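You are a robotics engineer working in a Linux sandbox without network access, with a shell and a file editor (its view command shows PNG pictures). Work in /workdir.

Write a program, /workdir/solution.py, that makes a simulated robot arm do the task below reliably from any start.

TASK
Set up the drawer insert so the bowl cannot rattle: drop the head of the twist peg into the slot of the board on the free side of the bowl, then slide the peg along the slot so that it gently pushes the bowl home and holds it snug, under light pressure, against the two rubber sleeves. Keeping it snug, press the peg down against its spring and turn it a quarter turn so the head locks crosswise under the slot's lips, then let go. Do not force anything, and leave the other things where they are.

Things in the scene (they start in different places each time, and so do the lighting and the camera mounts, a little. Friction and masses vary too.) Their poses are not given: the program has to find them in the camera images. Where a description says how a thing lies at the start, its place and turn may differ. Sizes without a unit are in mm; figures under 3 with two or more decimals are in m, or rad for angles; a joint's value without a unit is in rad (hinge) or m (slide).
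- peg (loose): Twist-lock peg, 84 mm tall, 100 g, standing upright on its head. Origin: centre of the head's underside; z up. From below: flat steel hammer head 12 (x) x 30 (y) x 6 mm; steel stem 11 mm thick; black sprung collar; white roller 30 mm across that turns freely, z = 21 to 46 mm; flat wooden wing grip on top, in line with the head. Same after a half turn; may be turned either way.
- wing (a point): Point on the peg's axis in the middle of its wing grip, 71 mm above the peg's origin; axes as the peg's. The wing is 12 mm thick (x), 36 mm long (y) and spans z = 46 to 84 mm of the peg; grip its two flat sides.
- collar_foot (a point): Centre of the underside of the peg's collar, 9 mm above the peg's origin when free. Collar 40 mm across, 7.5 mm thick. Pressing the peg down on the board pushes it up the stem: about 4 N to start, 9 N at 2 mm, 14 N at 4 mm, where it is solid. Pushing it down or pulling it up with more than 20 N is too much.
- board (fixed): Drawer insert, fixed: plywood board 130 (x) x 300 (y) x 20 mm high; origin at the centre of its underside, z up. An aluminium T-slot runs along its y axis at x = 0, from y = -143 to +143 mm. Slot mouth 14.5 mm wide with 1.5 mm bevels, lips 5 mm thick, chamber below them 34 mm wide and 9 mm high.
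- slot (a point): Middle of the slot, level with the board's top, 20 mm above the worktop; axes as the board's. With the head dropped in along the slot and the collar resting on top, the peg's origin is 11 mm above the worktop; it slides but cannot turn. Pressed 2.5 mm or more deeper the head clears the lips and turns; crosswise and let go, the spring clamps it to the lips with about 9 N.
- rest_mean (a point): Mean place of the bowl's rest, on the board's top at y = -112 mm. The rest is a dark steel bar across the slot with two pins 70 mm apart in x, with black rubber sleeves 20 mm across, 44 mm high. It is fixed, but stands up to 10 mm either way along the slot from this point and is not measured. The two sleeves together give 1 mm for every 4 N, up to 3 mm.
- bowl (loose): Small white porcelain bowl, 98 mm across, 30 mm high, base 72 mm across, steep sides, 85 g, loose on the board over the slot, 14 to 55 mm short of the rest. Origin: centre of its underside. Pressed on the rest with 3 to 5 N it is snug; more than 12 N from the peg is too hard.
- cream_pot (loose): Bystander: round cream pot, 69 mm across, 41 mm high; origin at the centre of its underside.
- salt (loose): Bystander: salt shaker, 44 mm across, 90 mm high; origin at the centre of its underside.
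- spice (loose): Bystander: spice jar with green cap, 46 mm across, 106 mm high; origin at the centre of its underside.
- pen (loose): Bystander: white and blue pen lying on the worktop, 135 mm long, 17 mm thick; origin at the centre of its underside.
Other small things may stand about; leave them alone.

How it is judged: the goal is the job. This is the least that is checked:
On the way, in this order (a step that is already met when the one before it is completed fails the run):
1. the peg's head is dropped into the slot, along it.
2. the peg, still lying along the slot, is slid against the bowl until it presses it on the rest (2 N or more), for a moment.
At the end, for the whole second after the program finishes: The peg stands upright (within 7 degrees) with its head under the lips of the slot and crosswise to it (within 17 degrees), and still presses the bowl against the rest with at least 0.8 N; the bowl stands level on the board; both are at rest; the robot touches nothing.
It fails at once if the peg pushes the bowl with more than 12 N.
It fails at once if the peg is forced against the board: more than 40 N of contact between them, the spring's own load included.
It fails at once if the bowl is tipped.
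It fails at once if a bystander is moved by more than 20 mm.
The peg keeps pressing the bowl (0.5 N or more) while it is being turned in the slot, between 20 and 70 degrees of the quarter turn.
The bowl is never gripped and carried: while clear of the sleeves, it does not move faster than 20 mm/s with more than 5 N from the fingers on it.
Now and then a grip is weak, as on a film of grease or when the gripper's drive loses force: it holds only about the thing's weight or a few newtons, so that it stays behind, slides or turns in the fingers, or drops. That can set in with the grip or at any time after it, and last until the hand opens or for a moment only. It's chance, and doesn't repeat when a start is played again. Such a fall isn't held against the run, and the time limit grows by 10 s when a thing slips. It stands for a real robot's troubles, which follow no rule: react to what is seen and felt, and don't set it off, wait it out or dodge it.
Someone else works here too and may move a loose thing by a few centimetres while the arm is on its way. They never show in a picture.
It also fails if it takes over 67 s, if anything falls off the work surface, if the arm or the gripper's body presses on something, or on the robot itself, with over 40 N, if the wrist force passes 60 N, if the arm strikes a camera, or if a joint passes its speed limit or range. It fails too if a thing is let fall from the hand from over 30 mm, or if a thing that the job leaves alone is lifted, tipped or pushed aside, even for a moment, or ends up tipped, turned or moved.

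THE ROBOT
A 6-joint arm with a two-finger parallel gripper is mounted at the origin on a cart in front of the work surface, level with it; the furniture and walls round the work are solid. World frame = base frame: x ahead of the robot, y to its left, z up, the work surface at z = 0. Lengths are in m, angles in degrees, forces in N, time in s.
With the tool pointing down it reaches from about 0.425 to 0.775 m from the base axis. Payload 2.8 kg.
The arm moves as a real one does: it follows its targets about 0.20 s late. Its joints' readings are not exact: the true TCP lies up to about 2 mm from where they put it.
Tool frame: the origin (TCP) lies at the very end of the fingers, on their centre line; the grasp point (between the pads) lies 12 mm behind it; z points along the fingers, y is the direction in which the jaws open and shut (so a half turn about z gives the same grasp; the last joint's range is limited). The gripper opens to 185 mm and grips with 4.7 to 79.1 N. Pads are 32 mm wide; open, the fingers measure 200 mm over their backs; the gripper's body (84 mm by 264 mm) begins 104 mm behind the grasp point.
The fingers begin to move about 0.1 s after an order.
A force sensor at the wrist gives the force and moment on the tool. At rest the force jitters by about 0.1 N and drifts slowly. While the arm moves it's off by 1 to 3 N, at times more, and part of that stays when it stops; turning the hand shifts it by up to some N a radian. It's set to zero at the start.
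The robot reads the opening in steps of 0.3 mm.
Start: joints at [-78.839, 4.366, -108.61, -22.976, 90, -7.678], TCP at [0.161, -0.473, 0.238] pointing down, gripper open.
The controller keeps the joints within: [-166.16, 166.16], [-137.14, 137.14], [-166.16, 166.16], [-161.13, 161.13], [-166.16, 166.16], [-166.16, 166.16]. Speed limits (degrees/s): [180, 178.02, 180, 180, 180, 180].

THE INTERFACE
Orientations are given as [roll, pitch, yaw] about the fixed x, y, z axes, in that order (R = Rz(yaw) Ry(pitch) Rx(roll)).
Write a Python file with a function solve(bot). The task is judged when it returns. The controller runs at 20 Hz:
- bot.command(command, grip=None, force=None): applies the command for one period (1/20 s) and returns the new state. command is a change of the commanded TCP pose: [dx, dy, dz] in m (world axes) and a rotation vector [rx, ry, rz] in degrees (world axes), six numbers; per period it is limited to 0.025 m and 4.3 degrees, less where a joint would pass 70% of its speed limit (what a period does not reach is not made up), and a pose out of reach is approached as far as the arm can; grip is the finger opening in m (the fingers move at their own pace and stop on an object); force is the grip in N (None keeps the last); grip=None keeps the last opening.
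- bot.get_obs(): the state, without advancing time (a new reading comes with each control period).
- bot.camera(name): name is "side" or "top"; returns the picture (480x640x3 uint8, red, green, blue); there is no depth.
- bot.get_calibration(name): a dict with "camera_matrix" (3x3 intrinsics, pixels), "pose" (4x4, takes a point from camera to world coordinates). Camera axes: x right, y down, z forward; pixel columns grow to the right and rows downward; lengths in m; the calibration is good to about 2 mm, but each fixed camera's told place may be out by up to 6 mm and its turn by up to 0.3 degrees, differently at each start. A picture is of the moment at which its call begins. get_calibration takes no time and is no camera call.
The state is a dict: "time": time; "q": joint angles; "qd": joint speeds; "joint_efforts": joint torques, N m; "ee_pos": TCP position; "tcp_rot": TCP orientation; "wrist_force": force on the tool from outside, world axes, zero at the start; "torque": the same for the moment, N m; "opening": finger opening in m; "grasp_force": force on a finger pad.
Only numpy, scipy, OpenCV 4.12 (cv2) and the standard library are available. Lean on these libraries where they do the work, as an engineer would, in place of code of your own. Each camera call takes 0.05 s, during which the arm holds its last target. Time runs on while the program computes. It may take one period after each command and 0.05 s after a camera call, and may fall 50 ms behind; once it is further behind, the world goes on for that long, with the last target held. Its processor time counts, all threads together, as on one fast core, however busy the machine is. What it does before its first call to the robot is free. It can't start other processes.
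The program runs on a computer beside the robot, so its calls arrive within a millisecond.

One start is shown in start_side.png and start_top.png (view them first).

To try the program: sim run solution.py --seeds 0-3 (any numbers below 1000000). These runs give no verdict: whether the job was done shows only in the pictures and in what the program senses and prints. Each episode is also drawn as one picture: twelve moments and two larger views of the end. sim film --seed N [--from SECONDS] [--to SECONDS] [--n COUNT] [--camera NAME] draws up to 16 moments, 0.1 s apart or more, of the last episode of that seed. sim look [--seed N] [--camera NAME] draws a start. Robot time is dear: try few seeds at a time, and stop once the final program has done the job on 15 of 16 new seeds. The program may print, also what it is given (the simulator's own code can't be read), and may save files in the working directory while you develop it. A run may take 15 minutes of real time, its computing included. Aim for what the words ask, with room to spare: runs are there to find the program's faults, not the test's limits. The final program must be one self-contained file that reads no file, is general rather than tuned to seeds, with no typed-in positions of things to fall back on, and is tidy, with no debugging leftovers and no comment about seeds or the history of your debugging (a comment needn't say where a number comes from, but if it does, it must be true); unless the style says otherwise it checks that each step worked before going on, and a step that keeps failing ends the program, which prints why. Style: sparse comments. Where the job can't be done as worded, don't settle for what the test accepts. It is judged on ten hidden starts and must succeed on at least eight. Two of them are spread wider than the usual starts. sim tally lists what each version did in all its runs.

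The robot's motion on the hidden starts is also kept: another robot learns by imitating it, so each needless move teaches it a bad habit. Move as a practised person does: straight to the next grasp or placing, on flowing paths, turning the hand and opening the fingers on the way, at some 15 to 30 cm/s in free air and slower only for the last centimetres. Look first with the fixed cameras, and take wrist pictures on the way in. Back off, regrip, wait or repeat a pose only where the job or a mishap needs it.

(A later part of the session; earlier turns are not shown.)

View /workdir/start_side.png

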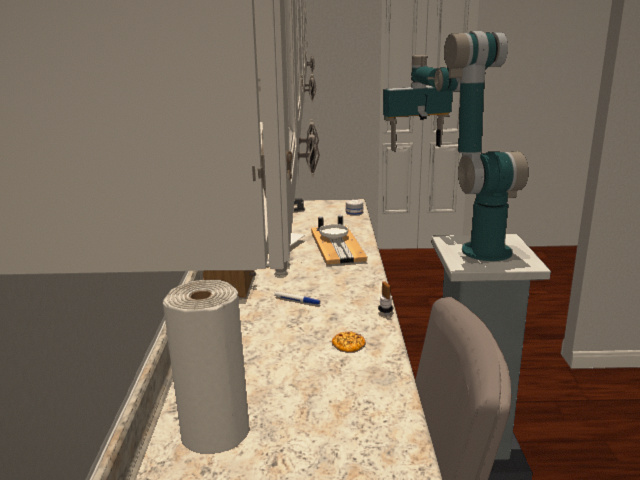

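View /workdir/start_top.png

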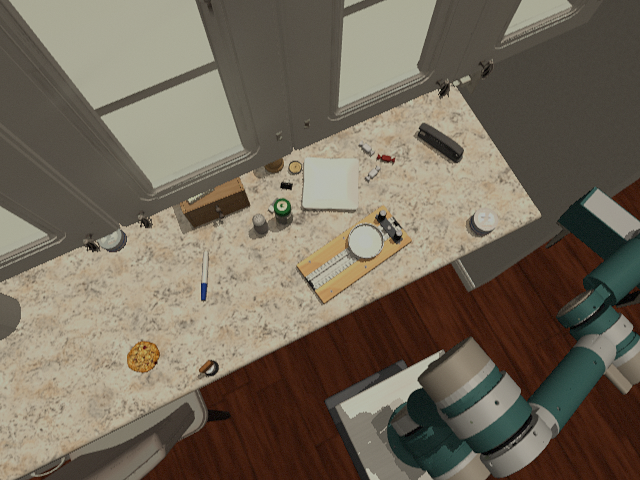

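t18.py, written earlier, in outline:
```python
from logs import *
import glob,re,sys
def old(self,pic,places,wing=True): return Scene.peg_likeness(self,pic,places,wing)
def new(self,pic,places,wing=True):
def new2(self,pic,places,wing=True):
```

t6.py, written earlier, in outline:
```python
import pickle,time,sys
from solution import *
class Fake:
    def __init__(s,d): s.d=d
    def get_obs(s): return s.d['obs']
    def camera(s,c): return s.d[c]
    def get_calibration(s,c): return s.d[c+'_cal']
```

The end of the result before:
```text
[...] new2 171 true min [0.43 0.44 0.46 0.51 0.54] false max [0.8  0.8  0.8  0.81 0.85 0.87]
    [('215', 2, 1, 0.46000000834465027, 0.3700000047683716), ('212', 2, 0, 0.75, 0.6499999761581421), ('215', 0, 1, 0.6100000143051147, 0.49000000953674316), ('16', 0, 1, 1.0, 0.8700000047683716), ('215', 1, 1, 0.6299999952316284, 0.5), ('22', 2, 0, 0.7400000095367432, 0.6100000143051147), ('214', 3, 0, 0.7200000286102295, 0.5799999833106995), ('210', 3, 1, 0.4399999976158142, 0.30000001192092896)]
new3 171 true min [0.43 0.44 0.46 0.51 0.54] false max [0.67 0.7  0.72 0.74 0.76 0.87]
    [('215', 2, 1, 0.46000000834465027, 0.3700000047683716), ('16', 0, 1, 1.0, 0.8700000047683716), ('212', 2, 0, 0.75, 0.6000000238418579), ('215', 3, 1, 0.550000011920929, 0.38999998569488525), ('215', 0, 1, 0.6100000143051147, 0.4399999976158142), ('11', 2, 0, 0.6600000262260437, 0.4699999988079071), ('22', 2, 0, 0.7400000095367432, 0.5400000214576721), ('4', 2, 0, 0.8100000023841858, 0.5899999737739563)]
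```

```bash
cd /workdir && cat > t19.py <<'E'
from t18 import *
from t6 import crop
ims=[];T=[]
def comp(self,pic,p):
    places=np.array([p,p]);ring=places,0.019,(-1,-0.5,0,0.5,1),[0.0145]
    return dict(c=self.probe(pic,pic.light,*ring)[:,0],ct=self.probe(pic,pic.wood,*ring)[:,0],r=self.probe(pic,pic.light,places,.012,(-1.1,0,1.1),[.043])[:,0],t=self.probe(pic,pic.wood,places,.015,(-.7,0,.7),[.024])[:,0],t2=self.probe(pic,pic.wood,places,.011,(-1.2,0,1.2),[.034])[:,0],w=self.probe(pic,pic.wood,places,0,[0],(.06,.071,.082))[:,0])
for k,j,sc,x,pic,wing in S:
    sc.x=x;here=x[18:21];r=.07 if wing else .03;st=np.arange(-r,r,.002);D=grid(st,st).reshape(-1,3);pl=here+D
    s=old(sc,pic,pl,wing)*(sc.off_board(pl) if here[2]<.005 else 1);near=(abs(D[:,0])<.007)&(abs(D[:,1])<.014);far=(abs(D[:,0])>.022)|(abs(D[:,1])>.06)
    a,b=(s*near).argmax(),(s*far).argmax();T.append(comp(sc,pic,pl[a]))
    if s[b]*far[b]>.45*s[a]:
        print(k,j,wing,'%.2f %.2f'%(s[a],s[b]),D[b]*1e3);print('  true',comp(sc,pic,pl[a]));print('  fals',comp(sc,pic,pl[b]))
for key in T[0]: v=np.array([t[key] for t in T]);print(key,np.percentile(v.min(1),[0,5,50]),np.percentile(v.max(1),[50,95,100]))
E
OMP_NUM_THREADS=1 python3 t19.py | sed 's/array//g;s/, dtype=float32//g'
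```

```text
0 1 True 0.97 0.45 [ 68. -68.   0.]
  true {'c': ([0.2, 0.1, 0.1, 0.1, 0.1]), 'ct': ([-0. , -0.1, -0. , -0. , -0.1]), 'r': ([1. , 0.5, 0.7]), 't': ([-0., -0., -0.]), 't2': ([-0., -0., -0.]), 'w': ([0.3, 0.3, 0.2])}
  fals {'c': ([0.5, 0.5, 0.5, 0.5, 0.5]), 'ct': ([-0., -0.,  0.,  0., -0.]), 'r': ([1.1, 1.1, 0.6]), 't': ([-0., -0., -0.]), 't2': ([-0., -0., -0.]), 'w': ([0.1, 0.2, 0.2])}
0 2 False 1.00 0.72 [-26.  -2.   0.]
  true {'c': ([0.1, 0. , 0.1, 0.1, 0.1]), 'ct': ([-0. , -0.1,  0. , -0.1, -0.1]), 'r': ([0.6, 0.3, 0.6]), 't': ([-0., -0., -0.]), 't2': ([-0., -0., -0.]), 'w': ([0.3, 0.3, 0.2])}
  fals {'c': ([0.3, 0.5, 0.5, 0.2, 0.1]), 'ct': ([ 0.2, -0. , -0. , -0. , -0.1]), 'r': ([0.2, 0.5, 0.6]), 't': ([-0., -0., -0.]), 't2': ([ 0.2, -0. , -0. ]), 'w': ([0., 0., 0.])}
10 0 True 0.72 0.47 [-50. -46.   0.]
  true {'c': ([0.3, 0.3, 0.3, 0.3, 0.3]), 'ct': ([0., 0., 0., 0., 0.]), 'r': ([0.7, 1. , 0.7]), 't': ([-0., -0., -0.]), 't2': ([-0., -0., -0.]), 'w': ([0.2, 0.2, 0.1])}
  fals {'c': ([0.3, 0.3, 0.6, 0.6, 0.6]), 'ct': ([ 0.1,  0.1, -0. , -0. ,  0. ]), 'r': ([0.3, 0.4, 1.1]), 't': ([ 0.2, -0. , -0. ]), 't2': ([ 0.2,  0. , -0. ]), 'w': ([0.1, 0.2, 0.2])}
10 1 True 0.73 0.50 [-50.  -6.   0.]
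  true {'c': ([0.3, 0.3, 0.3, 0.3, 0.3]), 'ct': ([ 0., -0.,  0.,  0.,  0.]), 'r': ([0.7, 0.8, 0.7]), 't': ([-0., -0., -0.]), 't2': ([-0., -0., -0.]), 'w': ([0.2, 0.2, 0.1])}
  fals {'c': ([0.3, 0.3, 0.6, 0.6, 0.6]), 'ct': ([ 0.2,  0.1,  0. ,  0. , -0. ]), 'r': ([0.3, 0.3, 1. ]), 't': ([ 0.2, -0. , -0. ]), 't2': ([ 0.1,  0. , -0. ]), 'w': ([0.1, 0.2, 0.1])}
10 2 False 0.75 0.51 [-26.  -2.   0.]
  true {'c': ([0.3, 0.3, 0.3, 0.3, 0.3]), 'ct': ([0., 0., 0., 0., 0.]), 'r': ([0.7, 0.8, 0.7]), 't': ([-0., -0., -0.]), 't2': ([-0., -0., -0.]), 'w': ([-0., -0., -0.])}
  fals {'c': ([0.6, 0.6, 0.6, 0.3, 0.3]), 'ct': ([-0.,  0.,  0.,  0.,  0.]), 'r': ([1.1, 1.1, 0.9]), 't': ([-0., -0., -0.]), 't2': ([-0., -0., -0.]), 'w': ([-0., -0., -0.])}
10 3 True 0.74 0.50 [-50. -16.   0.]
  true {'c': ([0.3, 0.3, 0.3, 0.3, 0.3]), 'ct': ([0., 0., 0., 0., 0.]), 'r': ([0.7, 0.8, 0.7]), 't': ([-0., -0., -0.]), 't2': ([-0., -0., -0.]), 'w': ([0.2, 0.2, 0.1])}
  fals {'c': ([0.3, 0.3, 0.6, 0.6, 0.6]), 'ct': ([ 0.2,  0.2,  0. ,  0. , -0. ]), 'r': ([0.3, 0.3, 1.1]), 't': ([ 0.1,  0. , -0. ]), 't2': ([ 0.2,  0.1, -0. ]), 'w': ([0.2, 0.2, 0.2])}
10 4 True 0.73 0.50 [-48.  -4.   0.]
  true {'c': ([0.3, 0.3, 0.3, 0.3, 0.3]), 'ct': ([-0.,  0., -0.,  0.,  0.]), 'r': ([0.7, 0.8, 0.7]), 't': ([-0., -0., -0.]), 't2': ([-0., -0., -0.]), 'w': ([0.2, 0.2, 0.1])}
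  fals {'c': ([0.3, 0.4, 0.6, 0.6, 0.6]), 'ct': ([ 0.2,  0.1,  0. , -0. ,  0. ]), 'r': ([0.3, 0.4, 1.1]), 't': ([ 0.1,  0. , -0. ]), 't2': ([ 0.1,  0. , -0. ]), 'w': ([0.1, 0.2, 0.1])}
10 5 False 0.76 0.50 [-24.   0.   0.]
  true {'c': ([0.3, 0.3, 0.3, 0.3, 0.3]), 'ct': ([0., 0., 0., 0., 0.]), 'r': ([0.6, 0.7, 0.6]), 't': ([-0., -0., -0.]), 't2': ([-0., -0., -0.]), 'w': ([-0., -0., -0.])}
  fals {'c': ([0.6, 0.6, 0.6, 0.3, 0.3]), 'ct': ([ 0., -0., -0.,  0.,  0.]), 'r': ([1.1, 1.1, 0.7]), 't': ([-0., -0., -0.]), 't2': ([ 0., -0., -0.]), 'w': ([-0., -0.,  0.])}
11 2 False 0.66 0.47 [-26.  -6.   0.]
  true {'c': ([0.3, 0.3, 0.4, 0.4, 0.4]), 'ct': ([ 0.,  0., -0., -0., -0.]), 'r': ([0.6, 1. , 1.2]), 't': ([-0., -0., -0.]), 't2': ([-0., -0., -0.]), 'w': ([0., 0., 0.])}
  fals {'c': ([0.6, 0.6, 0.6, 0.3, 0.4]), 'ct': ([-0., -0., -0.,  0.,  0.]), 'r': ([1. , 1. , 0.6]), 't': ([-0., -0., -0.]), 't2': ([-0., -0., -0.]), 'w': ([-0.,  0., -0.])}
13 0 True 1.00 0.61 [ 24. -20.   0.]
  true {'c': ([0.1, 0.1, 0.1, 0.1, 0.1]), 'ct': ([-0.1, -0.1, -0. , -0. , -0. ]), 'r': ([0.7, 0.5, 0.8]), 't': ([-0., -0., -0.]), 't2': ([-0., -0., -0.]), 'w': ([0.3, 0.3, 0.3])}
  fals {'c': ([0.4, 0.1, 0.5, 0.5, 0.4]), 'ct': ([-0., -0.,  0., -0., -0.]), 'r': ([0.6, 0.6, 0.4]), 't': ([-0., -0., -0.]), 't2': ([-0.,  0., -0.]), 'w': ([0.2, 0.2, 0.2])}
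13 1 True 1.00 0.69 [22.  6.  0.]
  true {'c': ([0.1, 0.1, 0.1, 0.1, 0.1]), 'ct': ([-0. , -0.1, -0.1, -0. , -0. ]), 'r': ([0.6, 0.3, 0.7]), 't': ([-0., -0., -0.]), 't2': ([-0., -0., -0.]), 'w': ([0.3, 0.3, 0.3])}
  fals {'c': ([0.1, 0.3, 0.4, 0.5, 0.5]), 'ct': ([-0.1,  0. ,  0. ,  0. ,  0. ]), 'r': ([0.5, 1. , 0.9]), 't': ([-0.1,  0. ,  0. ]), 't2': ([-0., -0., -0.]), 'w': ([0.2, 0.2, 0.2])}
13 3 False 0.99 0.68 [-24.   2.   0.]
  true {'c': ([0.1, 0.1, 0.1, 0.1, 0.1]), 'ct': ([-0.1, -0.1, -0. , -0.1,  0. ]), 'r': ([0.5, 0.4, 0.6]), 't': ([-0., -0., -0.]), 't2': ([-0., -0., -0.]), 'w': ([0.3, 0.3, 0.3])}
  fals {'c': ([0.6, 0.4, 0.4, 0.2, 0.1]), 'ct': ([-0. , -0. , -0. , -0. , -0.1]), 'r': ([1. , 1. , 0.7]), 't': ([-0., -0., -0.]), 't2': ([-0., -0., -0.]), 'w': ([-0. , -0. , -0.1])}
13 4 True 0.97 0.85 [48. 58.  0.]
  true {'c': ([0.2, 0.1, 0.1, 0.1, 0.1]), 'ct': ([ 0. , -0. , -0.1, -0.1, -0. ]), 'r': ([0.8, 0.5, 0.9]), 't': ([-0., -0., -0.]), 't2': ([-0., -0., -0.]), 'w': ([0.3, 0.3, 0.3])}
  fals {'c': ([0.1, 0.1, 0.1, 0.4, 0.4]), 'ct': ([-0.1, -0.1, -0. ,  0.2,  0.2]), 'r': ([0.9, 0.8, 0.8]), 't': ([-0.1, -0. ,  0.2]), 't2': ([-0.1,  0.1,  0.2]), 'w': ([0.2, 0.2, 0.1])}
13 5 True 1.00 0.86 [40. 66.  0.]
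  true {'c': ([0.1, 0.1, 0.1, 0.1, 0.1]), 'ct': ([-0. , -0. , -0.1, -0. , -0.1]), 'r': ([0.5, 0.5, 0.6]), 't': ([-0., -0., -0.]), 't2': ([-0., -0., -0.]), 'w': ([0.3, 0.3, 0.2])}
  fals {'c': ([0.1, 0.1, 0.2, 0.2, 0.4]), 'ct': ([-0.1, -0. , -0. ,  0. ,  0.2]), 'r': ([0.7, 0.9, 0.7]), 't': ([-0.1, -0.1,  0.1]), 't2': ([-0.1, -0.1,  0.2]), 'w': ([0.1, 0.2, 0.1])}
13 6 False 1.00 0.50 [26. 28.  0.]
  true {'c': ([0.1, 0.1, 0.1, 0.1, 0.1]), 'ct': ([ 0. , -0. , -0. , -0.1, -0.1]), 'r': ([0.5, 0.4, 0.5]), 't': ([-0., -0., -0.]), 't2': ([-0., -0., -0.]), 'w': ([0.3, 0.3, 0.2])}
  fals {'c': ([0.4, 0.5, 0.7, 0.3, 0.5]), 'ct': ([-0.1, -0.1, -0.1, -0.1, -0.1]), 'r': ([0.5, 0.8, 1. ]), 't': ([-0. , -0.1, -0.1]), 't2': ([-0. , -0.1, -0.1]), 'w': ([-0., -0., -0.])}
14 2 False 1.00 0.70 [-26.   0.   0.]
  true {'c': ([0.1, 0.1, 0.1, 0.1, 0.2]), 'ct': ([ 0. , -0. , -0.1, -0.1, -0. ]), 'r': ([0.6, 0.5, 0.6]), 't': ([-0., -0., -0.]), 't2': ([-0., -0., -0.]), 'w': ([0.3, 0.3, 0.3])}
  fals {'c': ([0.5, 0.4, 0.4, 0.2, 0.1]), 'ct': ([ 0. , -0. , -0. ,  0. , -0.1]), 'r': ([0.5, 0.8, 0.8]), 't': ([-0., -0., -0.]), 't2': ([-0., -0., -0.]), 'w': ([-0.,  0., -0.])}
15 0 True 1.00 0.46 [-44. -14.   0.]
  true {'c': ([0.1, 0. , 0.1, 0.1, 0. ]), 'ct': ([-0. ,  0. , -0.1, -0. , -0.1]), 'r': ([0.5, 0.8, 0.6]), 't': ([-0., -0., -0.]), 't2': ([-0., -0., -0.]), 'w': ([0.3, 0.3, 0.2])}
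  fals {'c': ([0.1, 0.6, 0.6, 0.6, 0.6]), 'ct': ([ 0.3,  0. ,  0. , -0. ,  0. ]), 'r': ([0.2, 1. , 1.1]), 't': ([0.1, 0. , 0. ]), 't2': ([ 0.4, -0. , -0. ]), 'w': ([0.5, 0.4, 0.4])}
15 1 True 1.00 0.55 [-44. -42.   0.]
  true {'c': ([0.2, 0.1, 0.1, 0.1, 0. ]), 'ct': ([-0. , -0.2, -0. , -0. , -0.1]), 'r': ([0.5, 0.6, 0.6]), 't': ([-0., -0., -0.]), 't2': ([-0., -0., -0.]), 'w': ([0.3, 0.3, 0.1])}
  fals {'c': ([0.2, 0.5, 0.5, 0.5, 0.5]), 'ct': ([ 0.4,  0. ,  0. , -0. , -0. ]), 'r': ([0.2, 0.9, 1.1]), 't': ([ 0.1, -0. , -0. ]), 't2': ([ 0.4, -0. , -0. ]), 'w': ([0.4, 0.4, 0.3])}
15 2 False 1.00 0.62 [-26.  -4.   0.]
  true {'c': ([0.2, 0. , 0.1, 0.1, 0. ]), 'ct': ([ 0. ,  0.1, -0. , -0. , -0.1]), 'r': ([0.3, 0.5, 0.5]), 't': ([-0., -0., -0.]), 't2': ([-0., -0., -0.]), 'w': ([-0., -0., -0.])}
  fals {'c': ([0.6, 0.6, 0.5, 0.1, 0.1]), 'ct': ([ 0., -0., -0., -0., -0.]), 'r': ([1. , 1. , 0.5]), 't': ([ 0., -0., -0.]), 't2': ([-0., -0., -0.]), 'w': ([-0., -0., -0.])}
16 0 True 1.00 0.68 [22.  2.  0.]
  true {'c': ([0.1, 0.1, 0.1, 0.1, 0.1]), 'ct': ([-0. , -0.1, -0.1, -0.1, -0.1]), 'r': ([0.5, 0.7, 0.7]), 't': ([-0., -0., -0.]), 't2': ([-0., -0., -0.]), 'w': ([0.3, 0.3, 0.2])}
  fals {'c': ([0.1, 0.1, 0.2, 0.6, 0.6]), 'ct': ([-0.1, -0. ,  0. ,  0. ,  0. ]), 'r': ([0.8, 0.3, 0.3]), 't': ([-0., -0., -0.]), 't2': ([-0., -0., -0.]), 'w': ([0.2, 0.2, 0.2])}
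16 1 True 1.00 0.47 [22. 22.  0.]
  true {'c': ([0.1, 0.1, 0.1, 0.1, 0.1]), 'ct': ([-0. , -0.1, -0.1, -0.1, -0. ]), 'r': ([0.4, 0.4, 0.7]), 't': ([-0., -0., -0.]), 't2': ([-0., -0., -0.]), 'w': ([0.3, 0.3, 0.1])}
  fals {'c': ([0.3, 0.4, 0.6, 0.6, 0.6]), 'ct': ([-0., -0., -0.,  0.,  0.]), 'r': ([0.5, 0.8, 0.7]), 't': ([-0.1, -0. ,  0. ]), 't2': ([-0., -0., -0.]), 'w': ([0.2, 0.2, 0.2])}
16 4 False 1.00 0.56 [-28.  22.   0.]
  true {'c': ([0.2, 0.1, 0.1, 0.1, 0.1]), 'ct': ([-0. , -0.1, -0.1, -0.1, -0.1]), 'r': ([0.4, 0.4, 0.9]), 't': ([-0., -0., -0.]), 't2': ([-0., -0., -0.]), 'w': ([0.2, 0.3, 0.1])}
  fals {'c': ([0.5, 0.5, 0.5, 0.4, 0.4]), 'ct': ([ 0.,  0.,  0.,  0., -0.]), 'r': ([0.5, 0.8, 0.5]), 't': ([0., 0., 0.]), 't2': ([ 0.,  0., -0.]), 'w': ([-0. , -0.1, -0. ])}
17 2 False 0.99 0.67 [-24.   0.   0.]
  true {'c': ([0.1, 0.1, 0.1, 0.1, 0.1]), 'ct': ([-0.1, -0.2, -0.1, -0.1, -0.1]), 'r': ([0.6, 0.8, 0.5]), 't': ([-0., -0., -0.]), 't2': ([-0., -0., -0.]), 'w': ([0.3, 0.3, 0.2])}
  fals {'c': ([0.5, 0.5, 0.5, 0.1, 0.1]), 'ct': ([-0. , -0. ,  0. , -0.1, -0. ]), 'r': ([0.9, 1. , 0.7]), 't': ([ 0.,  0., -0.]), 't2': ([-0., -0., -0.]), 'w': ([-0., -0., -0.])}
18 3 False 1.00 0.64 [22.  0.  0.]
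  true {'c': ([0.2, 0.1, 0.1, 0.1, 0.1]), 'ct': ([-0. , -0. , -0.1, -0. , -0. ]), 'r': ([0.8, 0.5, 0.5]), 't': ([-0., -0., -0.]), 't2': ([-0., -0., -0.]), 'w': ([-0., -0., -0.])}
  fals {'c': ([0.1, 0.1, 0.5, 0.5, 0.4]), 'ct': ([-0. , -0.1, -0. , -0. , -0. ]), 'r': ([0.5, 0.4, 0.4]), 't': ([-0., -0., -0.]), 't2': ([-0., -0., -0.]), 'w': ([ 0., -0., -0.])}
19 2 False 1.00 0.72 [-26.  -6.   0.]
  true {'c': ([0.1, 0. , 0.1, 0.1, 0. ]), 'ct': ([ 0. , -0. , -0.1, -0. ,  0.1]), 'r': ([0.5, 0.6, 0.5]), 't': ([-0., -0., -0.]), 't2': ([-0. , -0. , -0.1]), 'w': ([0.3, 0.3, 0. ])}
  fals {'c': ([0.5, 0.4, 0.4, 0.1, 0.1]), 'ct': ([ 0. ,  0. ,  0. , -0. , -0.1]), 'r': ([1.1, 1.1, 0.7]), 't': ([ 0.,  0., -0.]), 't2': ([ 0., -0., -0.]), 'w': ([-0. , -0. , -0.2])}
200 0 True 1.00 0.46 [-52. -70.   0.]
  true {'c': ([0.1, 0.1, 0.1, 0. , 0.1]), 'ct': ([-0.1, -0.1, -0. , -0. , -0.1]), 'r': ([1. , 1.1, 0.4]), 't': ([-0., -0., -0.]), 't2': ([-0., -0., -0.]), 'w': ([0.3, 0.3, 0.1])}
  fals {'c': ([0.2, 0.5, 0.6, 0.6, 0.6]), 'ct': ([ 0.4, -0. , -0. , -0. ,  0. ]), 'r': ([0.2, 1. , 1.1]), 't': ([ 0.1, -0. ,  0. ]), 't2': ([ 0.4,  0. , -0. ]), 'w': ([0.2, 0.4, 0.4])}
200 1 True 1.00 0.48 [-52. -26.   0.]
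  true {'c': ([0.2, 0.1, 0.1, 0.1, 0. ]), 'ct': ([-0. , -0.1, -0. , -0.2, -0. ]), 'r': ([0.7, 0.7, 0.6]), 't': ([-0., -0., -0.]), 't2': ([-0., -0., -0.]), 'w': ([0.3, 0.3, 0.2])}
  fals {'c': ([0.2, 0.6, 0.6, 0.6, 0.5]), 'ct': ([ 0.4,  0. ,  0. ,  0. , -0. ]), 'r': ([0.2, 1.1, 1.1]), 't': ([ 0.2, -0. , -0. ]), 't2': ([ 0.4, -0. , -0. ]), 'w': ([0.1, 0.4, 0.4])}
200 2 False 1.00 0.65 [24. -8.  0.]
  true {'c': ([0.1, 0.1, 0.1, 0.1, 0.1]), 'ct': ([-0. , -0.1, -0.1, -0. , -0.1]), 'r': ([0.6, 0.6, 0.3]), 't': ([-0., -0., -0.]), 't2': ([-0., -0., -0.]), 'w': ([-0., -0., -0.])}
  fals {'c': ([0.2, 0. , 0.5, 0.5, 0.5]), 'ct': ([-0. , -0.1,  0. ,  0. ,  0. ]), 'r': ([0.3, 0.6, 0.6]), 't': ([0., 0., 0.]), 't2': ([-0., -0., -0.]), 'w': ([-0., -0., -0.])}
201 1 True 0.70 0.39 [-24. -22.   0.]
  true {'c': ([0.3, 0.3, 0.3, 0.3, 0.3]), 'ct': ([ 0., -0.,  0.,  0., -0.]), 'r': ([0.5, 0.7, 0.7]), 't': ([-0., -0., -0.]), 't2': ([-0., -0., -0.]), 'w': ([0.1, 0.1, 0.2])}
  fals {'c': ([0.6, 0.6, 0.7, 0.4, 0.6]), 'ct': ([-0., -0., -0., -0., -0.]), 'r': ([0.9, 0.9, 0.4]), 't': ([-0., -0., -0.]), 't2': ([-0., -0.,  0.]), 'w': ([0.1, 0.1, 0.1])}
201 2 False 0.71 0.49 [-26.  -4.   0.]
  true {'c': ([0.3, 0.3, 0.3, 0.3, 0.3]), 'ct': ([-0., -0.,  0.,  0., -0.]), 'r': ([0.5, 0.7, 0.6]), 't': ([-0., -0., -0.]), 't2': ([-0., -0., -0.]), 'w': ([0.1, 0.1, 0.2])}
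  fals {'c': ([0.6, 0.6, 0.6, 0.3, 0.3]), 'ct': ([-0., -0., -0.,  0., -0.]), 'r': ([1. , 1. , 0.7]), 't': ([-0., -0., -0.]), 't2': ([-0., -0., -0.]), 'w': ([ 0.,  0., -0.])}
203 3 False 0.97 0.64 [22.  2.  0.]
  true {'c': ([0.2, 0.1, 0.1, 0.1, 0.1]), 'ct': ([-0. , -0.1, -0.1, -0. , -0. ]), 'r': ([0.9, 0.6, 0.5]), 't': ([-0., -0., -0.]), 't2': ([-0., -0., -0.]), 'w': ([0.1, 0.1, 0.1])}
  fals {'c': ([0.1, 0.1, 0.5, 0.5, 0.6]), 'ct': ([-0. , -0.1, -0. , -0. ,  0. ]), 'r': ([0.6, 1.2, 1.1]), 't': ([-0., -0., -0.]), 't2': ([-0., -0., -0.]), 'w': ([-0., -0., -0.])}
204 2 False 1.00 0.56 [22.  0.  0.]
  true {'c': ([0.1, 0.1, 0.2, 0.1, 0. ]), 'ct': ([-0. , -0.1, -0.1, -0.1, -0.1]), 'r': ([0.7, 0.3, 0.7]), 't': ([-0., -0., -0.]), 't2': ([-0., -0., -0.]), 'w': ([0.3, 0.3, 0.3])}
  fals {'c': ([0.1, 0.2, 0.7, 0.6, 0.6]), 'ct': ([-0., -0., -0., -0., -0.]), 'r': ([0.7, 1. , 1. ]), 't': ([-0., -0., -0.]), 't2': ([-0., -0., -0.]), 'w': ([ 0., -0., -0.])}
205 3 False 0.97 0.47 [22.  4.  0.]
  true {'c': ([0.1, 0.1, 0.2, 0.1, 0.1]), 'ct': ([-0. , -0.1, -0.1, -0.1, -0.1]), 'r': ([1.3, 0.9, 0.6]), 't': ([-0., -0., -0.]), 't2': ([-0., -0., -0.]), 'w': ([0.1, 0.1, 0.1])}
  fals {'c': ([0.1, 0.3, 0.7, 0.7, 0.7]), 'ct': ([-0.1, -0. , -0. , -0. , -0. ]), 'r': ([0.7, 1.1, 1. ]), 't': ([-0.1, -0. , -0. ]), 't2': ([-0., -0., -0.]), 'w': ([-0., -0., -0.])}
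207 3 False 0.84 0.43 [22. 28.  0.]
  true {'c': ([0.2, 0.2, 0.2, 0.2, 0.2]), 'ct': ([0., 0., 0., 0., 0.]), 'r': ([0.6, 0.6, 0.4]), 't': ([-0., -0., -0.]), 't2': ([-0., -0., -0.]), 'w': ([0.1, 0.2, 0.2])}
  fals {'c': ([0.5, 0.6, 0.5, 0.5, 0.5]), 'ct': ([-0., -0.,  0.,  0.,  0.]), 'r': ([0.6, 1.1, 1.1]), 't': ([-0., -0., -0.]), 't2': ([-0., -0., -0.]), 'w': ([-0., -0., -0.])}
208 2 False 1.00 0.51 [-26. -20.   0.]
  true {'c': ([0.2, 0.1, 0.1, 0.1, 0.1]), 'ct': ([-0. , -0.1, -0. , -0.2, -0.1]), 'r': ([0.6, 0.6, 0.4]), 't': ([-0., -0., -0.]), 't2': ([-0., -0., -0.]), 'w': ([-0., -0., -0.])}
  fals {'c': ([0.6, 0.5, 0.5, 0.2, 0.6]), 'ct': ([-0. , -0. ,  0. , -0.1, -0. ]), 'r': ([0.8, 0.6, 0.3]), 't': ([ 0.,  0., -0.]), 't2': ([ 0., -0., -0.]), 'w': ([-0., -0., -0.])}
209 0 True 0.74 0.45 [ 24. -26.   0.]
  true {'c': ([0.3, 0.3, 0.3, 0.3, 0.3]), 'ct': ([ 0.,  0.,  0., -0., -0.]), 'r': ([1. , 0.4, 1.2]), 't': ([-0., -0., -0.]), 't2': ([-0., -0., -0.]), 'w': ([0.2, 0.2, 0.2])}
  fals {'c': ([0.6, 0.4, 0.5, 0.5, 0.6]), 'ct': ([-0., -0.,  0.,  0., -0.]), 'r': ([1.1, 1. , 0.9]), 't': ([-0.,  0.,  0.]), 't2': ([-0.,  0., -0.]), 'w': ([0.1, 0.2, 0.2])}
209 2 False 0.76 0.44 [22. 14.  0.]
  true {'c': ([0.2, 0.3, 0.3, 0.3, 0.3]), 'ct': ([0., 0., 0., 0., 0.]), 'r': ([0.6, 0.4, 0.6]), 't': ([-0., -0., -0.]), 't2': ([-0., -0., -0.]), 'w': ([0.2, 0.2, 0.1])}
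  fals {'c': ([0.3, 0.5, 0.6, 0.5, 0.7]), 'ct': ([ 0.,  0.,  0.,  0., -0.]), 'r': ([0.6, 1. , 1. ]), 't': ([ 0.,  0., -0.]), 't2': ([-0.,  0.,  0.]), 'w': ([-0. ,  0. ,  0.1])}
21 2 False 1.00 0.66 [-24.  -4.   0.]
  true {'c': ([0.1, 0.1, 0.1, 0.1, 0.2]), 'ct': ([-0., -0., -0., -0., -0.]), 'r': ([0.4, 0.6, 0.5]), 't': ([-0., -0., -0.]), 't2': ([-0., -0., -0.]), 'w': ([-0.,  0., -0.])}
  fals {'c': ([0.5, 0.5, 0.5, 0.1, 0.1]), 'ct': ([ 0. ,  0. ,  0. , -0.1, -0. ]), 'r': ([1.1, 1.1, 0.5]), 't': ([0., 0., 0.]), 't2': ([-0., -0., -0.]), 'w': ([-0.,  0.,  0.])}
210 0 True 0.54 0.30 [-38. -70.   0.]
  true {'c': ([0.4, 0.3, 0.3, 0.3, 0.3]), 'ct': ([ 0.,  0.,  0., -0.,  0.]), 'r': ([0.5, 0.9, 1. ]), 't': ([-0., -0., -0.]), 't2': ([-0., -0., -0.]), 'w': ([0.1, 0.1, 0.1])}
< truncated lines 117-118 >
...36. -70.   0.]
  true {'c': ([0.3, 0.3, 0.3, 0.3, 0.3]), 'ct': ([0., 0., 0., 0., 0.]), 'r': ([0.5, 0.8, 0.8]), 't': ([-0., -0., -0.]), 't2': ([-0., -0., -0.]), 'w': ([0.1, 0.1, 0.1])}
  fals {'c': ([0.3, 0.3, 0.5, 0.5, 0.4]), 'ct': ([ 0.1,  0.1, -0. , -0. ,  0.1]), 'r': ([0.3, 0.4, 0.9]), 't': ([ 0.2, -0. , -0. ]), 't2': ([0.1, 0. , 0. ]), 'w': ([0.1, 0.1, 0.1])}
210 2 True 0.43 0.51 [-30.  -6.   0.]
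  true {'c': ([0.4, 0.3, 0.3, 0.3, 0.3]), 'ct': ([-0.,  0.,  0.,  0.,  0.]), 'r': ([0.5, 0.7, 0.6]), 't': ([-0., -0., -0.]), 't2': ([-0., -0., -0.]), 'w': ([0.1, 0.1, 0.1])}
  fals {'c': ([0.3, 0.5, 0.5, 0.4, 0.3]), 'ct': ([ 0.2, -0. , -0. ,  0. ,  0. ]), 'r': ([0.3, 0.6, 0.6]), 't': ([ 0.1, -0. , -0. ]), 't2': ([ 0.1, -0. , -0. ]), 'w': ([0.1, 0.1, 0.1])}
210 3 True 0.44 0.50 [-30.  -2.   0.]
  true {'c': ([0.5, 0.5, 0.5, 0.4, 0.3]), 'ct': ([ 0.,  0., -0., -0.,  0.]), 'r': ([0.5, 0.6, 0.7]), 't': ([ 0., -0., -0.]), 't2': ([-0., -0., -0.]), 'w': ([0.1, 0.1, 0.1])}
  fals {'c': ([0.3, 0.5, 0.5, 0.5, 0.3]), 'ct': ([ 0.2, -0. , -0. ,  0. ,  0. ]), 'r': ([0.3, 0.6, 0.7]), 't': ([ 0.1, -0. , -0. ]), 't2': ([ 0.1, -0. , -0. ]), 'w': ([0.1, 0.1, 0.1])}
212 2 False 0.75 0.60 [-28.  -8.   0.]
  true {'c': ([0.3, 0.3, 0.3, 0.3, 0.3]), 'ct': ([-0., -0.,  0.,  0.,  0.]), 'r': ([0.5, 0.5, 0.5]), 't': ([-0., -0., -0.]), 't2': ([-0., -0., -0.]), 'w': ([-0., -0., -0.])}
  fals {'c': ([0.5, 0.5, 0.5, 0.3, 0.3]), 'ct': ([-0., -0., -0., -0., -0.]), 'r': ([1. , 1. , 0.6]), 't': ([-0., -0., -0.]), 't2': ([-0., -0., -0.]), 'w': ([ 0., -0., -0.])}
213 1 True 0.81 0.55 [-38. -16.   0.]
  true {'c': ([0.3, 0.2, 0.2, 0.2, 0.2]), 'ct': ([0., 0., 0., 0., 0.]), 'r': ([0.6, 0.7, 0.7]), 't': ([-0., -0., -0.]), 't2': ([-0., -0., -0.]), 'w': ([0.2, 0.2, 0.1])}
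  fals {'c': ([0.3, 0.5, 0.5, 0.5, 0.5]), 'ct': ([ 0.2,  0. ,  0. , -0. ,  0. ]), 'r': ([0.2, 0.6, 1. ]), 't': ([0.1, 0. , 0. ]), 't2': ([ 0.2, -0. ,  0. ]), 'w': ([0.2, 0.2, 0.2])}
213 2 False 0.84 0.61 [-26.   0.   0.]
  true {'c': ([0.2, 0.2, 0.2, 0.2, 0.2]), 'ct': ([0., 0., 0., 0., 0.]), 'r': ([0.6, 0.7, 0.8]), 't': ([-0., -0., -0.]), 't2': ([-0., -0., -0.]), 'w': ([ 0.,  0., -0.])}
  fals {'c': ([0.5, 0.5, 0.5, 0.3, 0.2]), 'ct': ([ 0.,  0.,  0., -0.,  0.]), 'r': ([0.5, 0.5, 0.7]), 't': ([0., 0., 0.]), 't2': ([ 0.,  0., -0.]), 'w': ([-0.,  0.,  0.])}
214 0 True 0.63 0.41 [-70. -36.   0.]
  true {'c': ([0.3, 0.3, 0.3, 0.3, 0.4]), 'ct': ([0., 0., 0., 0., 0.]), 'r': ([0.9, 0.4, 0.8]), 't': ([0., 0., 0.]), 't2': ([0., 0., 0.]), 'w': ([0.1, 0.1, 0.2])}
  fals {'c': ([0.3, 0.4, 0.6, 0.6, 0.6]), 'ct': ([0.1, 0.1, 0. , 0. , 0. ]), 'r': ([0.3, 0.5, 0.9]), 't': ([0.2, 0. , 0. ]), 't2': ([0.2, 0. , 0. ]), 'w': ([0.2, 0.2, 0.2])}
214 1 True 0.64 0.41 [-68. -30.   0.]
  true {'c': ([0.3, 0.3, 0.3, 0.3, 0.3]), 'ct': ([0., 0., 0., 0., 0.]), 'r': ([0.8, 0.4, 0.6]), 't': ([0., 0., 0.]), 't2': ([0., 0., 0.]), 'w': ([0.1, 0.1, 0.2])}
  fals {'c': ([0.3, 0.5, 0.6, 0.6, 0.6]), 'ct': ([0.2, 0. , 0. , 0. , 0. ]), 'r': ([0.3, 0.6, 0.9]), 't': ([0.1, 0. , 0. ]), 't2': ([0.2, 0. , 0. ]), 'w': ([0.2, 0.2, 0.2])}
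214 2 True 0.63 0.46 [-66. -10.   0.]
  true {'c': ([0.3, 0.3, 0.3, 0.3, 0.3]), 'ct': ([0., 0., 0., 0., 0.]), 'r': ([0.6, 0.4, 0.6]), 't': ([0., 0., 0.]), 't2': ([0., 0., 0.]), 'w': ([0.1, 0.1, 0.1])}
  fals {'c': ([0.3, 0.5, 0.6, 0.6, 0.5]), 'ct': ([0.2, 0. , 0. , 0. , 0. ]), 'r': ([0.3, 0.7, 0.8]), 't': ([0.1, 0. , 0. ]), 't2': ([0.2, 0. , 0. ]), 'w': ([0.2, 0.2, 0.2])}
214 3 False 0.72 0.56 [-28. -12.   0.]
  true {'c': ([0.3, 0.3, 0.3, 0.3, 0.3]), 'ct': ([0., 0., 0., 0., 0.]), 'r': ([0.6, 0.4, 0.5]), 't': ([0., 0., 0.]), 't2': ([0., 0., 0.]), 'w': ([0.1, 0.1, 0.1])}
  fals {'c': ([0.4, 0.5, 0.5, 0.3, 0.4]), 'ct': ([0., 0., 0., 0., 0.]), 'r': ([0.9, 0.9, 0.8]), 't': ([0., 0., 0.]), 't2': ([0., 0., 0.]), 'w': ([0., 0., 0.])}
215 0 True 0.61 0.52 [-70. -46.   0.]
  true {'c': ([0.3, 0.4, 0.4, 0.4, 0.4]), 'ct': ([0., 0., 0., 0., 0.]), 'r': ([0.6, 0.7, 0.9]), 't': ([-0., -0., -0.]), 't2': ([-0., -0., -0.]), 'w': ([0.1, 0.1, 0.2])}
  fals {'c': ([0.3, 0.5, 0.5, 0.5, 0.5]), 'ct': ([ 0.2,  0. , -0. , -0. ,  0. ]), 'r': ([0.3, 0.7, 0.7]), 't': ([0.1, 0. , 0. ]), 't2': ([ 0.2, -0. , -0. ]), 'w': ([0.2, 0.2, 0.1])}
215 1 True 0.63 0.55 [-70.  -6.   0.]
  true {'c': ([0.3, 0.3, 0.4, 0.4, 0.4]), 'ct': ([0., 0., 0., 0., 0.]), 'r': ([0.6, 0.7, 0.7]), 't': ([-0., -0., -0.]), 't2': ([-0., -0., -0.]), 'w': ([0.1, 0.1, 0.2])}
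  fals {'c': ([0.3, 0.4, 0.5, 0.5, 0.5]), 'ct': ([ 0.2,  0. , -0. , -0. , -0. ]), 'r': ([0.3, 0.7, 1. ]), 't': ([ 0.1, -0. , -0. ]), 't2': ([ 0.1, -0. ,  0. ]), 'w': ([0.2, 0.2, 0.2])}
215 2 True 0.46 0.50 [-70.  10.   0.]
  true {'c': ([0.4, 0.4, 0.4, 0.4, 0.5]), 'ct': ([0., 0., 0., 0., 0.]), 'r': ([0.6, 0.6, 0.7]), 't': ([-0., -0., -0.]), 't2': ([-0., -0., -0.]), 'w': ([0.1, 0.1, 0.1])}
  fals {'c': ([0.3, 0.5, 0.5, 0.5, 0.5]), 'ct': ([ 0.2,  0. , -0. , -0. , -0. ]), 'r': ([0.3, 0.8, 1. ]), 't': ([ 0.1, -0. , -0. ]), 't2': ([ 0.2, -0. , -0. ]), 'w': ([0.2, 0.2, 0.2])}
215 3 True 0.55 0.50 [-70.  44.   0.]
  true {'c': ([0.4, 0.3, 0.4, 0.4, 0.4]), 'ct': ([ 0.,  0., -0.,  0.,  0.]), 'r': ([0.6, 0.6, 0.7]), 't': ([-0., -0., -0.]), 't2': ([-0., -0., -0.]), 'w': ([0.1, 0.1, 0.2])}
  fals {'c': ([0.3, 0.5, 0.5, 0.5, 0.5]), 'ct': ([ 0.2,  0. , -0. ,  0. ,  0. ]), 'r': ([0.3, 0.8, 1.1]), 't': ([ 0.2, -0. , -0. ]), 't2': ([ 0.2, -0. , -0. ]), 'w': ([0.2, 0.2, 0.2])}
22 2 False 0.74 0.56 [22.  2.  0.]
  true {'c': ([0.3, 0.3, 0.3, 0.3, 0.3]), 'ct': ([ 0.,  0.,  0., -0.,  0.]), 'r': ([0.5, 0.6, 0.5]), 't': ([-0., -0., -0.]), 't2': ([-0., -0., -0.]), 'w': ([-0., -0., -0.])}
  fals {'c': ([0.3, 0.3, 0.5, 0.5, 0.5]), 'ct': ([0., 0., 0., 0., 0.]), 'r': ([0.6, 0.6, 0.6]), 't': ([-0.,  0.,  0.]), 't2': ([-0.,  0.,  0.]), 'w': ([-0., -0., -0.])}
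24 3 False 1.00 0.75 [22.  0.  0.]
  true {'c': ([0.2, 0. , 0.1, 0.1, 0. ]), 'ct': ([ 0. , -0. , -0. , -0. , -0.1]), 'r': ([0.5, 0.3, 0.4]), 't': ([-0., -0., -0.]), 't2': ([-0., -0., -0.]), 'w': ([0.2, 0.3, 0.2])}
  fals {'c': ([0. , 0.1, 0.3, 0.4, 0.6]), 'ct': ([0.1, 0. , 0. , 0. , 0. ]), 'r': ([0.4, 0.9, 1. ]), 't': ([-0.,  0.,  0.]), 't2': ([-0.,  0.,  0.]), 'w': ([-0., -0.,  0.])}
25 0 True 0.79 0.42 [-40.  10.   0.]
  true {'c': ([0.3, 0.2, 0.3, 0.3, 0.3]), 'ct': ([-0., -0., -0., -0., -0.]), 'r': ([0.7, 0.5, 1. ]), 't': ([-0., -0., -0.]), 't2': ([-0., -0., -0.]), 'w': ([0.2, 0.2, 0.3])}
  fals {'c': ([0.3, 0.3, 0.7, 0.7, 0.7]), 'ct': ([ 0.2,  0.1, -0. ,  0. , -0. ]), 'r': ([0.3, 0.4, 1.1]), 't': ([ 0.2, -0. , -0. ]), 't2': ([ 0.2, -0. , -0. ]), 'w': ([0.2, 0.2, 0.2])}
25 1 True 0.80 0.41 [-38.   8.   0.]
  true {'c': ([0.3, 0.2, 0.3, 0.2, 0.2]), 'ct': ([-0., -0.,  0.,  0., -0.]), 'r': ([0.7, 0.6, 1. ]), 't': ([-0., -0., -0.]), 't2': ([-0., -0., -0.]), 'w': ([0.2, 0.2, 0.3])}
  fals {'c': ([0.3, 0.4, 0.7, 0.7, 0.6]), 'ct': ([ 0.2,  0.1, -0. , -0. , -0. ]), 'r': ([0.3, 0.6, 1.2]), 't': ([ 0.2, -0. , -0. ]), 't2': ([ 0.2, -0. , -0. ]), 'w': ([0.2, 0.2, 0.2])}
25 2 False 0.82 0.42 [-24.   0.   0.]
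  true {'c': ([0.2, 0.2, 0.2, 0.3, 0.2]), 'ct': ([-0., -0.,  0., -0., -0.]), 'r': ([0.6, 0.6, 1. ]), 't': ([-0., -0., -0.]), 't2': ([-0., -0., -0.]), 'w': ([0.2, 0.2, 0.2])}
  fals {'c': ([0.8, 0.7, 0.7, 0.2, 0.3]), 'ct': ([-0., -0., -0., -0., -0.]), 'r': ([0.9, 1. , 0.6]), 't': ([-0., -0., -0.]), 't2': ([-0., -0., -0.]), 'w': ([-0., -0., -0.])}
26 2 False 1.00 0.62 [22. -4.  0.]
  true {'c': ([0.1, 0.1, 0.1, 0.1, 0.1]), 'ct': ([-0. , -0. , -0. , -0.1, -0. ]), 'r': ([0.8, 0.6, 0.4]), 't': ([-0., -0., -0.]), 't2': ([-0., -0., -0.]), 'w': ([0.3, 0.3, 0.3])}
  fals {'c': ([0.2, 0.1, 0.6, 0.6, 0.6]), 'ct': ([-0.1, -0. , -0. , -0. ,  0. ]), 'r': ([0.4, 0.6, 1. ]), 't': ([-0., -0.,  0.]), 't2': ([-0., -0., -0.]), 'w': ([-0., -0., -0.])}
27 0 True 1.00 0.46 [-68. -34.   0.]
  true {'c': ([0.2, 0.1, 0.1, 0.1, 0.1]), 'ct': ([-0. , -0.1, -0.1, -0.1, -0.1]), 'r': ([0.6, 0.4, 0.6]), 't': ([-0., -0., -0.]), 't2': ([-0., -0., -0.]), 'w': ([0.3, 0.3, 0.3])}
  fals {'c': ([0.2, 0.6, 0.6, 0.6, 0.6]), 'ct': ([ 0.4,  0. ,  0. ,  0. , -0. ]), 'r': ([0.2, 0.8, 0.9]), 't': ([ 0.1, -0. , -0. ]), 't2': ([ 0.4, -0. , -0. ]), 'w': ([0.4, 0.4, 0.4])}
27 1 True 1.00 0.50 [-68.  50.   0.]
  true {'c': ([0.2, 0.1, 0.1, 0.1, 0.1]), 'ct': ([-0. , -0. , -0.1, -0. , -0.1]), 'r': ([0.6, 0.4, 0.6]), 't': ([-0., -0., -0.]), 't2': ([-0., -0., -0.]), 'w': ([0.3, 0.3, 0.3])}
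  fals {'c': ([0.2, 0.6, 0.5, 0.6, 0.5]), 'ct': ([ 0.4, -0. , -0. ,  0. ,  0. ]), 'r': ([0.2, 0.6, 0.9]), 't': ([ 0.2, -0. ,  0. ]), 't2': ([ 0.4, -0. , -0. ]), 'w': ([0.4, 0.4, 0.4])}
27 2 True 1.00 0.51 [-66.  58.   0.]
  true {'c': ([0. , 0.1, 0.1, 0.1, 0.2]), 'ct': ([-0. , -0.1, -0.1, -0.1, -0.1]), 'r': ([0.7, 0.3, 1. ]), 't': ([-0., -0., -0.]), 't2': ([-0., -0., -0.]), 'w': ([0.3, 0.3, 0.3])}
  fals {'c': ([0.2, 0.6, 0.5, 0.5, 0.5]), 'ct': ([ 0.3, -0. ,  0. ,  0. ,  0. ]), 'r': ([0.2, 0.9, 1. ]), 't': ([ 0., -0.,  0.]), 't2': ([0.4, 0. , 0. ]), 'w': ([0.2, 0.4, 0.4])}
28 1 True 1.00 0.75 [22. -2.  0.]
  true {'c': ([0.2, 0.1, 0.1, 0.1, 0.1]), 'ct': ([-0. , -0. , -0.1, -0. , -0. ]), 'r': ([0.6, 0.6, 0.4]), 't': ([-0., -0., -0.]), 't2': ([-0., -0., -0.]), 'w': ([0.3, 0.3, 0.2])}
  fals {'c': ([0.1, 0.1, 0.4, 0.4, 0.4]), 'ct': ([-0., -0.,  0.,  0.,  0.]), 'r': ([0.4, 0.9, 0.4]), 't': ([-0., -0., -0.]), 't2': ([-0., -0., -0.]), 'w': ([0.1, 0.2, 0.2])}
28 2 False 1.00 0.76 [26. -6.  0.]
  true {'c': ([0.1, 0.1, 0.1, 0.1, 0.1]), 'ct': ([ 0., -0., -0., -0., -0.]), 'r': ([0.5, 0.5, 0.3]), 't': ([-0., -0., -0.]), 't2': ([-0., -0., -0.]), 'w': ([0.3, 0.3, 0.2])}
  fals {'c': ([0.1, 0.1, 0.4, 0.4, 0.4]), 'ct': ([-0.1, -0.1,  0. , -0. , -0. ]), 'r': ([0.7, 0.7, 0.4]), 't': ([-0., -0., -0.]), 't2': ([-0. , -0. ,  0.1]), 'w': ([ 0.2, -0.1, -0. ])}
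29 2 False 0.76 0.50 [-26.  -6.   0.]
  true {'c': ([0.3, 0.3, 0.3, 0.3, 0.3]), 'ct': ([0., 0., 0., 0., 0.]), 'r': ([0.5, 0.8, 0.7]), 't': ([-0., -0., -0.]), 't2': ([-0., -0., -0.]), 'w': ([0.1, 0.1, 0.1])}
  fals {'c': ([0.6, 0.6, 0.6, 0.3, 0.3]), 'ct': ([-0., -0., -0.,  0., -0.]), 'r': ([0.6, 0.8, 0.8]), 't': ([-0., -0.,  0.]), 't2': ([-0.,  0., -0.]), 'w': ([0., 0., 0.])}
3 3 False 1.00 0.71 [22.  8.  0.]
  true {'c': ([0.2, 0. , 0.1, 0.1, 0.1]), 'ct': ([-0. , -0.1, -0.1, -0.1, -0.1]), 'r': ([0.3, 0.5, 0.5]), 't': ([-0., -0., -0.]), 't2': ([-0., -0., -0.]), 'w': ([-0., -0., -0.])}
  fals {'c': ([0.1, 0.2, 0.4, 0.4, 0.5]), 'ct': ([-0., -0., -0., -0., -0.]), 'r': ([0.5, 1.1, 1.1]), 't': ([-0., -0., -0.]), 't2': ([-0., -0., -0.]), 'w': ([-0., -0., -0.])}
31 3 False 0.99 0.48 [-24.  10.   0.]
  true {'c': ([0.2, 0.1, 0.1, 0.1, 0.1]), 'ct': ([-0. , -0.1, -0. , -0.1, -0.1]), 'r': ([0.3, 0.6, 0.7]), 't': ([-0., -0., -0.]), 't2': ([-0., -0., -0.]), 'w': ([0.3, 0.3, 0.2])}
  fals {'c': ([0.6, 0.5, 0.9, 0.3, 0.1]), 'ct': ([ 0. ,  0. ,  0. ,  0. , -0.1]), 'r': ([0.9, 0.9, 0.5]), 't': ([ 0., -0.,  0.]), 't2': ([ 0.,  0., -0.]), 'w': ([-0.,  0.,  0.])}
4 1 True 0.80 0.57 [-58. -32.   0.]
  true {'c': ([0.2, 0.2, 0.3, 0.3, 0.2]), 'ct': ([ 0.,  0.,  0., -0.,  0.]), 'r': ([0.7, 0.5, 0.8]), 't': ([-0., -0., -0.]), 't2': ([-0., -0., -0.]), 'w': ([0.2, 0.2, 0.2])}
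  fals {'c': ([0.3, 0.3, 0.5, 0.5, 0.5]), 'ct': ([0.2, 0.2, 0. , 0. , 0. ]), 'r': ([0.3, 0.3, 1. ]), 't': ([ 0.2, -0. , -0. ]), 't2': ([ 0.2,  0.1, -0. ]), 'w': ([0.2, 0.2, 0.2])}
4 2 False 0.81 0.60 [-24.   0.   0.]
  true {'c': ([0.2, 0.2, 0.3, 0.2, 0.2]), 'ct': ([0., 0., 0., 0., 0.]), 'r': ([0.6, 0.5, 0.6]), 't': ([-0., -0., -0.]), 't2': ([-0., -0., -0.]), 'w': ([0.2, 0.2, 0.2])}
  fals {'c': ([0.5, 0.5, 0.5, 0.2, 0.2]), 'ct': ([-0., -0., -0.,  0.,  0.]), 'r': ([1. , 1. , 0.7]), 't': ([0., 0., 0.]), 't2': ([-0., -0., -0.]), 'w': ([0., 0., 0.])}
5 0 True 1.00 0.54 [-26. -16.   0.]
  true {'c': ([0.1, 0.1, 0.1, 0.1, 0.1]), 'ct': ([-0. , -0.1, -0. , -0. , -0. ]), 'r': ([0.7, 0.5, 1. ]), 't': ([-0., -0., -0.]), 't2': ([-0.,  0., -0.]), 'w': ([0.3, 0.3, 0.3])}
  fals {'c': ([0.6, 0.6, 0.6, 0.2, 0.3]), 'ct': ([ 0. ,  0. ,  0.1, -0. , -0. ]), 'r': ([1.1, 0.9, 1. ]), 't': ([0.1, 0.1, 0. ]), 't2': ([0., 0., 0.]), 'w': ([0.1, 0.2, 0.1])}
5 2 False 1.00 0.53 [-24.  18.   0.]
  true {'c': ([0.2, 0.1, 0.1, 0.1, 0.1]), 'ct': ([ 0., -0., -0., -0., -0.]), 'r': ([0.4, 0.5, 0.7]), 't': ([-0., -0., -0.]), 't2': ([-0., -0., -0.]), 'w': ([0.3, 0.3, 0.1])}
  fals {'c': ([0.5, 0.5, 0.5, 0.5, 0.3]), 'ct': ([ 0. ,  0. ,  0. ,  0.1, -0. ]), 'r': ([1. , 1. , 0.5]), 't': ([0., 0., 0.]), 't2': ([0., 0., 0.]), 'w': ([-0. ,  0. , -0.1])}
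6 2 False 1.00 0.64 [-24.   6.   0.]
  true {'c': ([0.1, 0.1, 0.1, 0.1, 0.1]), 'ct': ([ 0. , -0.1, -0. ,  0. , -0.1]), 'r': ([0.5, 0.5, 0.6]), 't': ([-0., -0., -0.]), 't2': ([-0., -0., -0.]), 'w': ([0.3, 0.3, 0.1])}
  fals {'c': ([0.5, 0.5, 0.5, 0.3, 0.1]), 'ct': ([ 0.,  0.,  0.,  0., -0.]), 'r': ([1.1, 1.1, 0.7]), 't': ([-0., -0., -0.]), 't2': ([-0., -0., -0.]), 'w': ([-0. , -0. , -0.1])}
7 0 True 0.79 0.55 [ 10. -64.   0.]
  true {'c': ([0.3, 0.3, 0.2, 0.2, 0.3]), 'ct': ([0., 0., 0., 0., 0.]), 'r': ([1.1, 0.4, 1. ]), 't': ([-0., -0., -0.]), 't2': ([-0., -0., -0.]), 'w': ([0.1, 0.2, 0.3])}
  fals {'c': ([0.4, 0.5, 0.5, 0.4, 0.4]), 'ct': ([ 0., -0., -0.,  0.,  0.]), 'r': ([0.3, 1. , 1. ]), 't': ([ 0.1, -0. ,  0. ]), 't2': ([ 0.1, -0. ,  0. ]), 'w': ([0.1, 0.2, 0.2])}
7 1 True 0.81 0.37 [ -6. -64.   0.]
  true {'c': ([0.3, 0.2, 0.2, 0.2, 0.2]), 'ct': ([0., 0., 0., 0., 0.]), 'r': ([0.6, 0.4, 0.5]), 't': ([-0., -0., -0.]), 't2': ([-0., -0., -0.]), 'w': ([0.1, 0.1, 0.1])}
  fals {'c': ([0.9, 0.5, 0.5, 0.4, 0.6]), 'ct': ([ 0., -0., -0., -0., -0.]), 'r': ([1.1, 0.3, 0.8]), 't': ([-0. ,  0.1, -0. ]), 't2': ([-0. ,  0.1,  0. ]), 'w': ([0.1, 0.2, 0.1])}
7 2 False 0.82 0.64 [-24.  14.   0.]
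  true {'c': ([0.2, 0.2, 0.2, 0.2, 0.2]), 'ct': ([0., 0., 0., 0., 0.]), 'r': ([0.6, 0.4, 0.5]), 't': ([-0., -0., -0.]), 't2': ([-0., -0., -0.]), 'w': ([0.1, 0.1, 0.1])}
  fals {'c': ([0.4, 0.5, 0.4, 0.4, 0.2]), 'ct': ([0., 0., 0., 0., 0.]), 'r': ([1. , 1. , 0.7]), 't': ([0., 0., 0.]), 't2': ([-0.,  0., -0.]), 'w': ([-0.,  0.,  0.])}
8 3 False 0.75 0.49 [-28. -12.   0.]
  true {'c': ([0.3, 0.3, 0.3, 0.3, 0.3]), 'ct': ([-0.,  0.,  0., -0., -0.]), 'r': ([0.5, 0.6, 0.6]), 't': ([-0., -0., -0.]), 't2': ([-0., -0., -0.]), 'w': ([0.1, 0.1, 0.1])}
  fals {'c': ([0.6, 0.5, 0.6, 0.3, 0.4]), 'ct': ([ 0.,  0., -0., -0., -0.]), 'r': ([0.5, 0.6, 0.7]), 't': ([-0., -0., -0.]), 't2': ([-0., -0., -0.]), 'w': ([-0., -0.,  0.])}
9 3 False 0.76 0.48 [-24.  -2.   0.]
  true {'c': ([0.3, 0.3, 0.3, 0.3, 0.3]), 'ct': ([0., 0., 0., 0., 0.]), 'r': ([0.6, 0.4, 0.6]), 't': ([-0., -0., -0.]), 't2': ([-0., -0., -0.]), 'w': ([0.2, 0.2, 0.2])}
  fals {'c': ([0.7, 0.6, 0.6, 0.3, 0.3]), 'ct': ([0., 0., 0., 0., 0.]), 'r': ([1. , 1.1, 0.6]), 't': ([0., 0., 0.]), 't2': ([-0., -0., -0.]), 'w': ([-0.,  0.,  0.])}
c [0.  0.  0.1] [0.2 0.4 0.5]
ct [-0.2 -0.1 -0.1] [0.  0.  0.1]
r [0.2 0.3 0.5] [0.8 1.3 1.3]
t [-0.1 -0.  -0. ] [-0. -0.  0.]
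t2 [-0.1 -0.  -0. ] [-0. -0.  0.]
w [-0.  -0.   0.2] [0.3 0.3 0.4]
```

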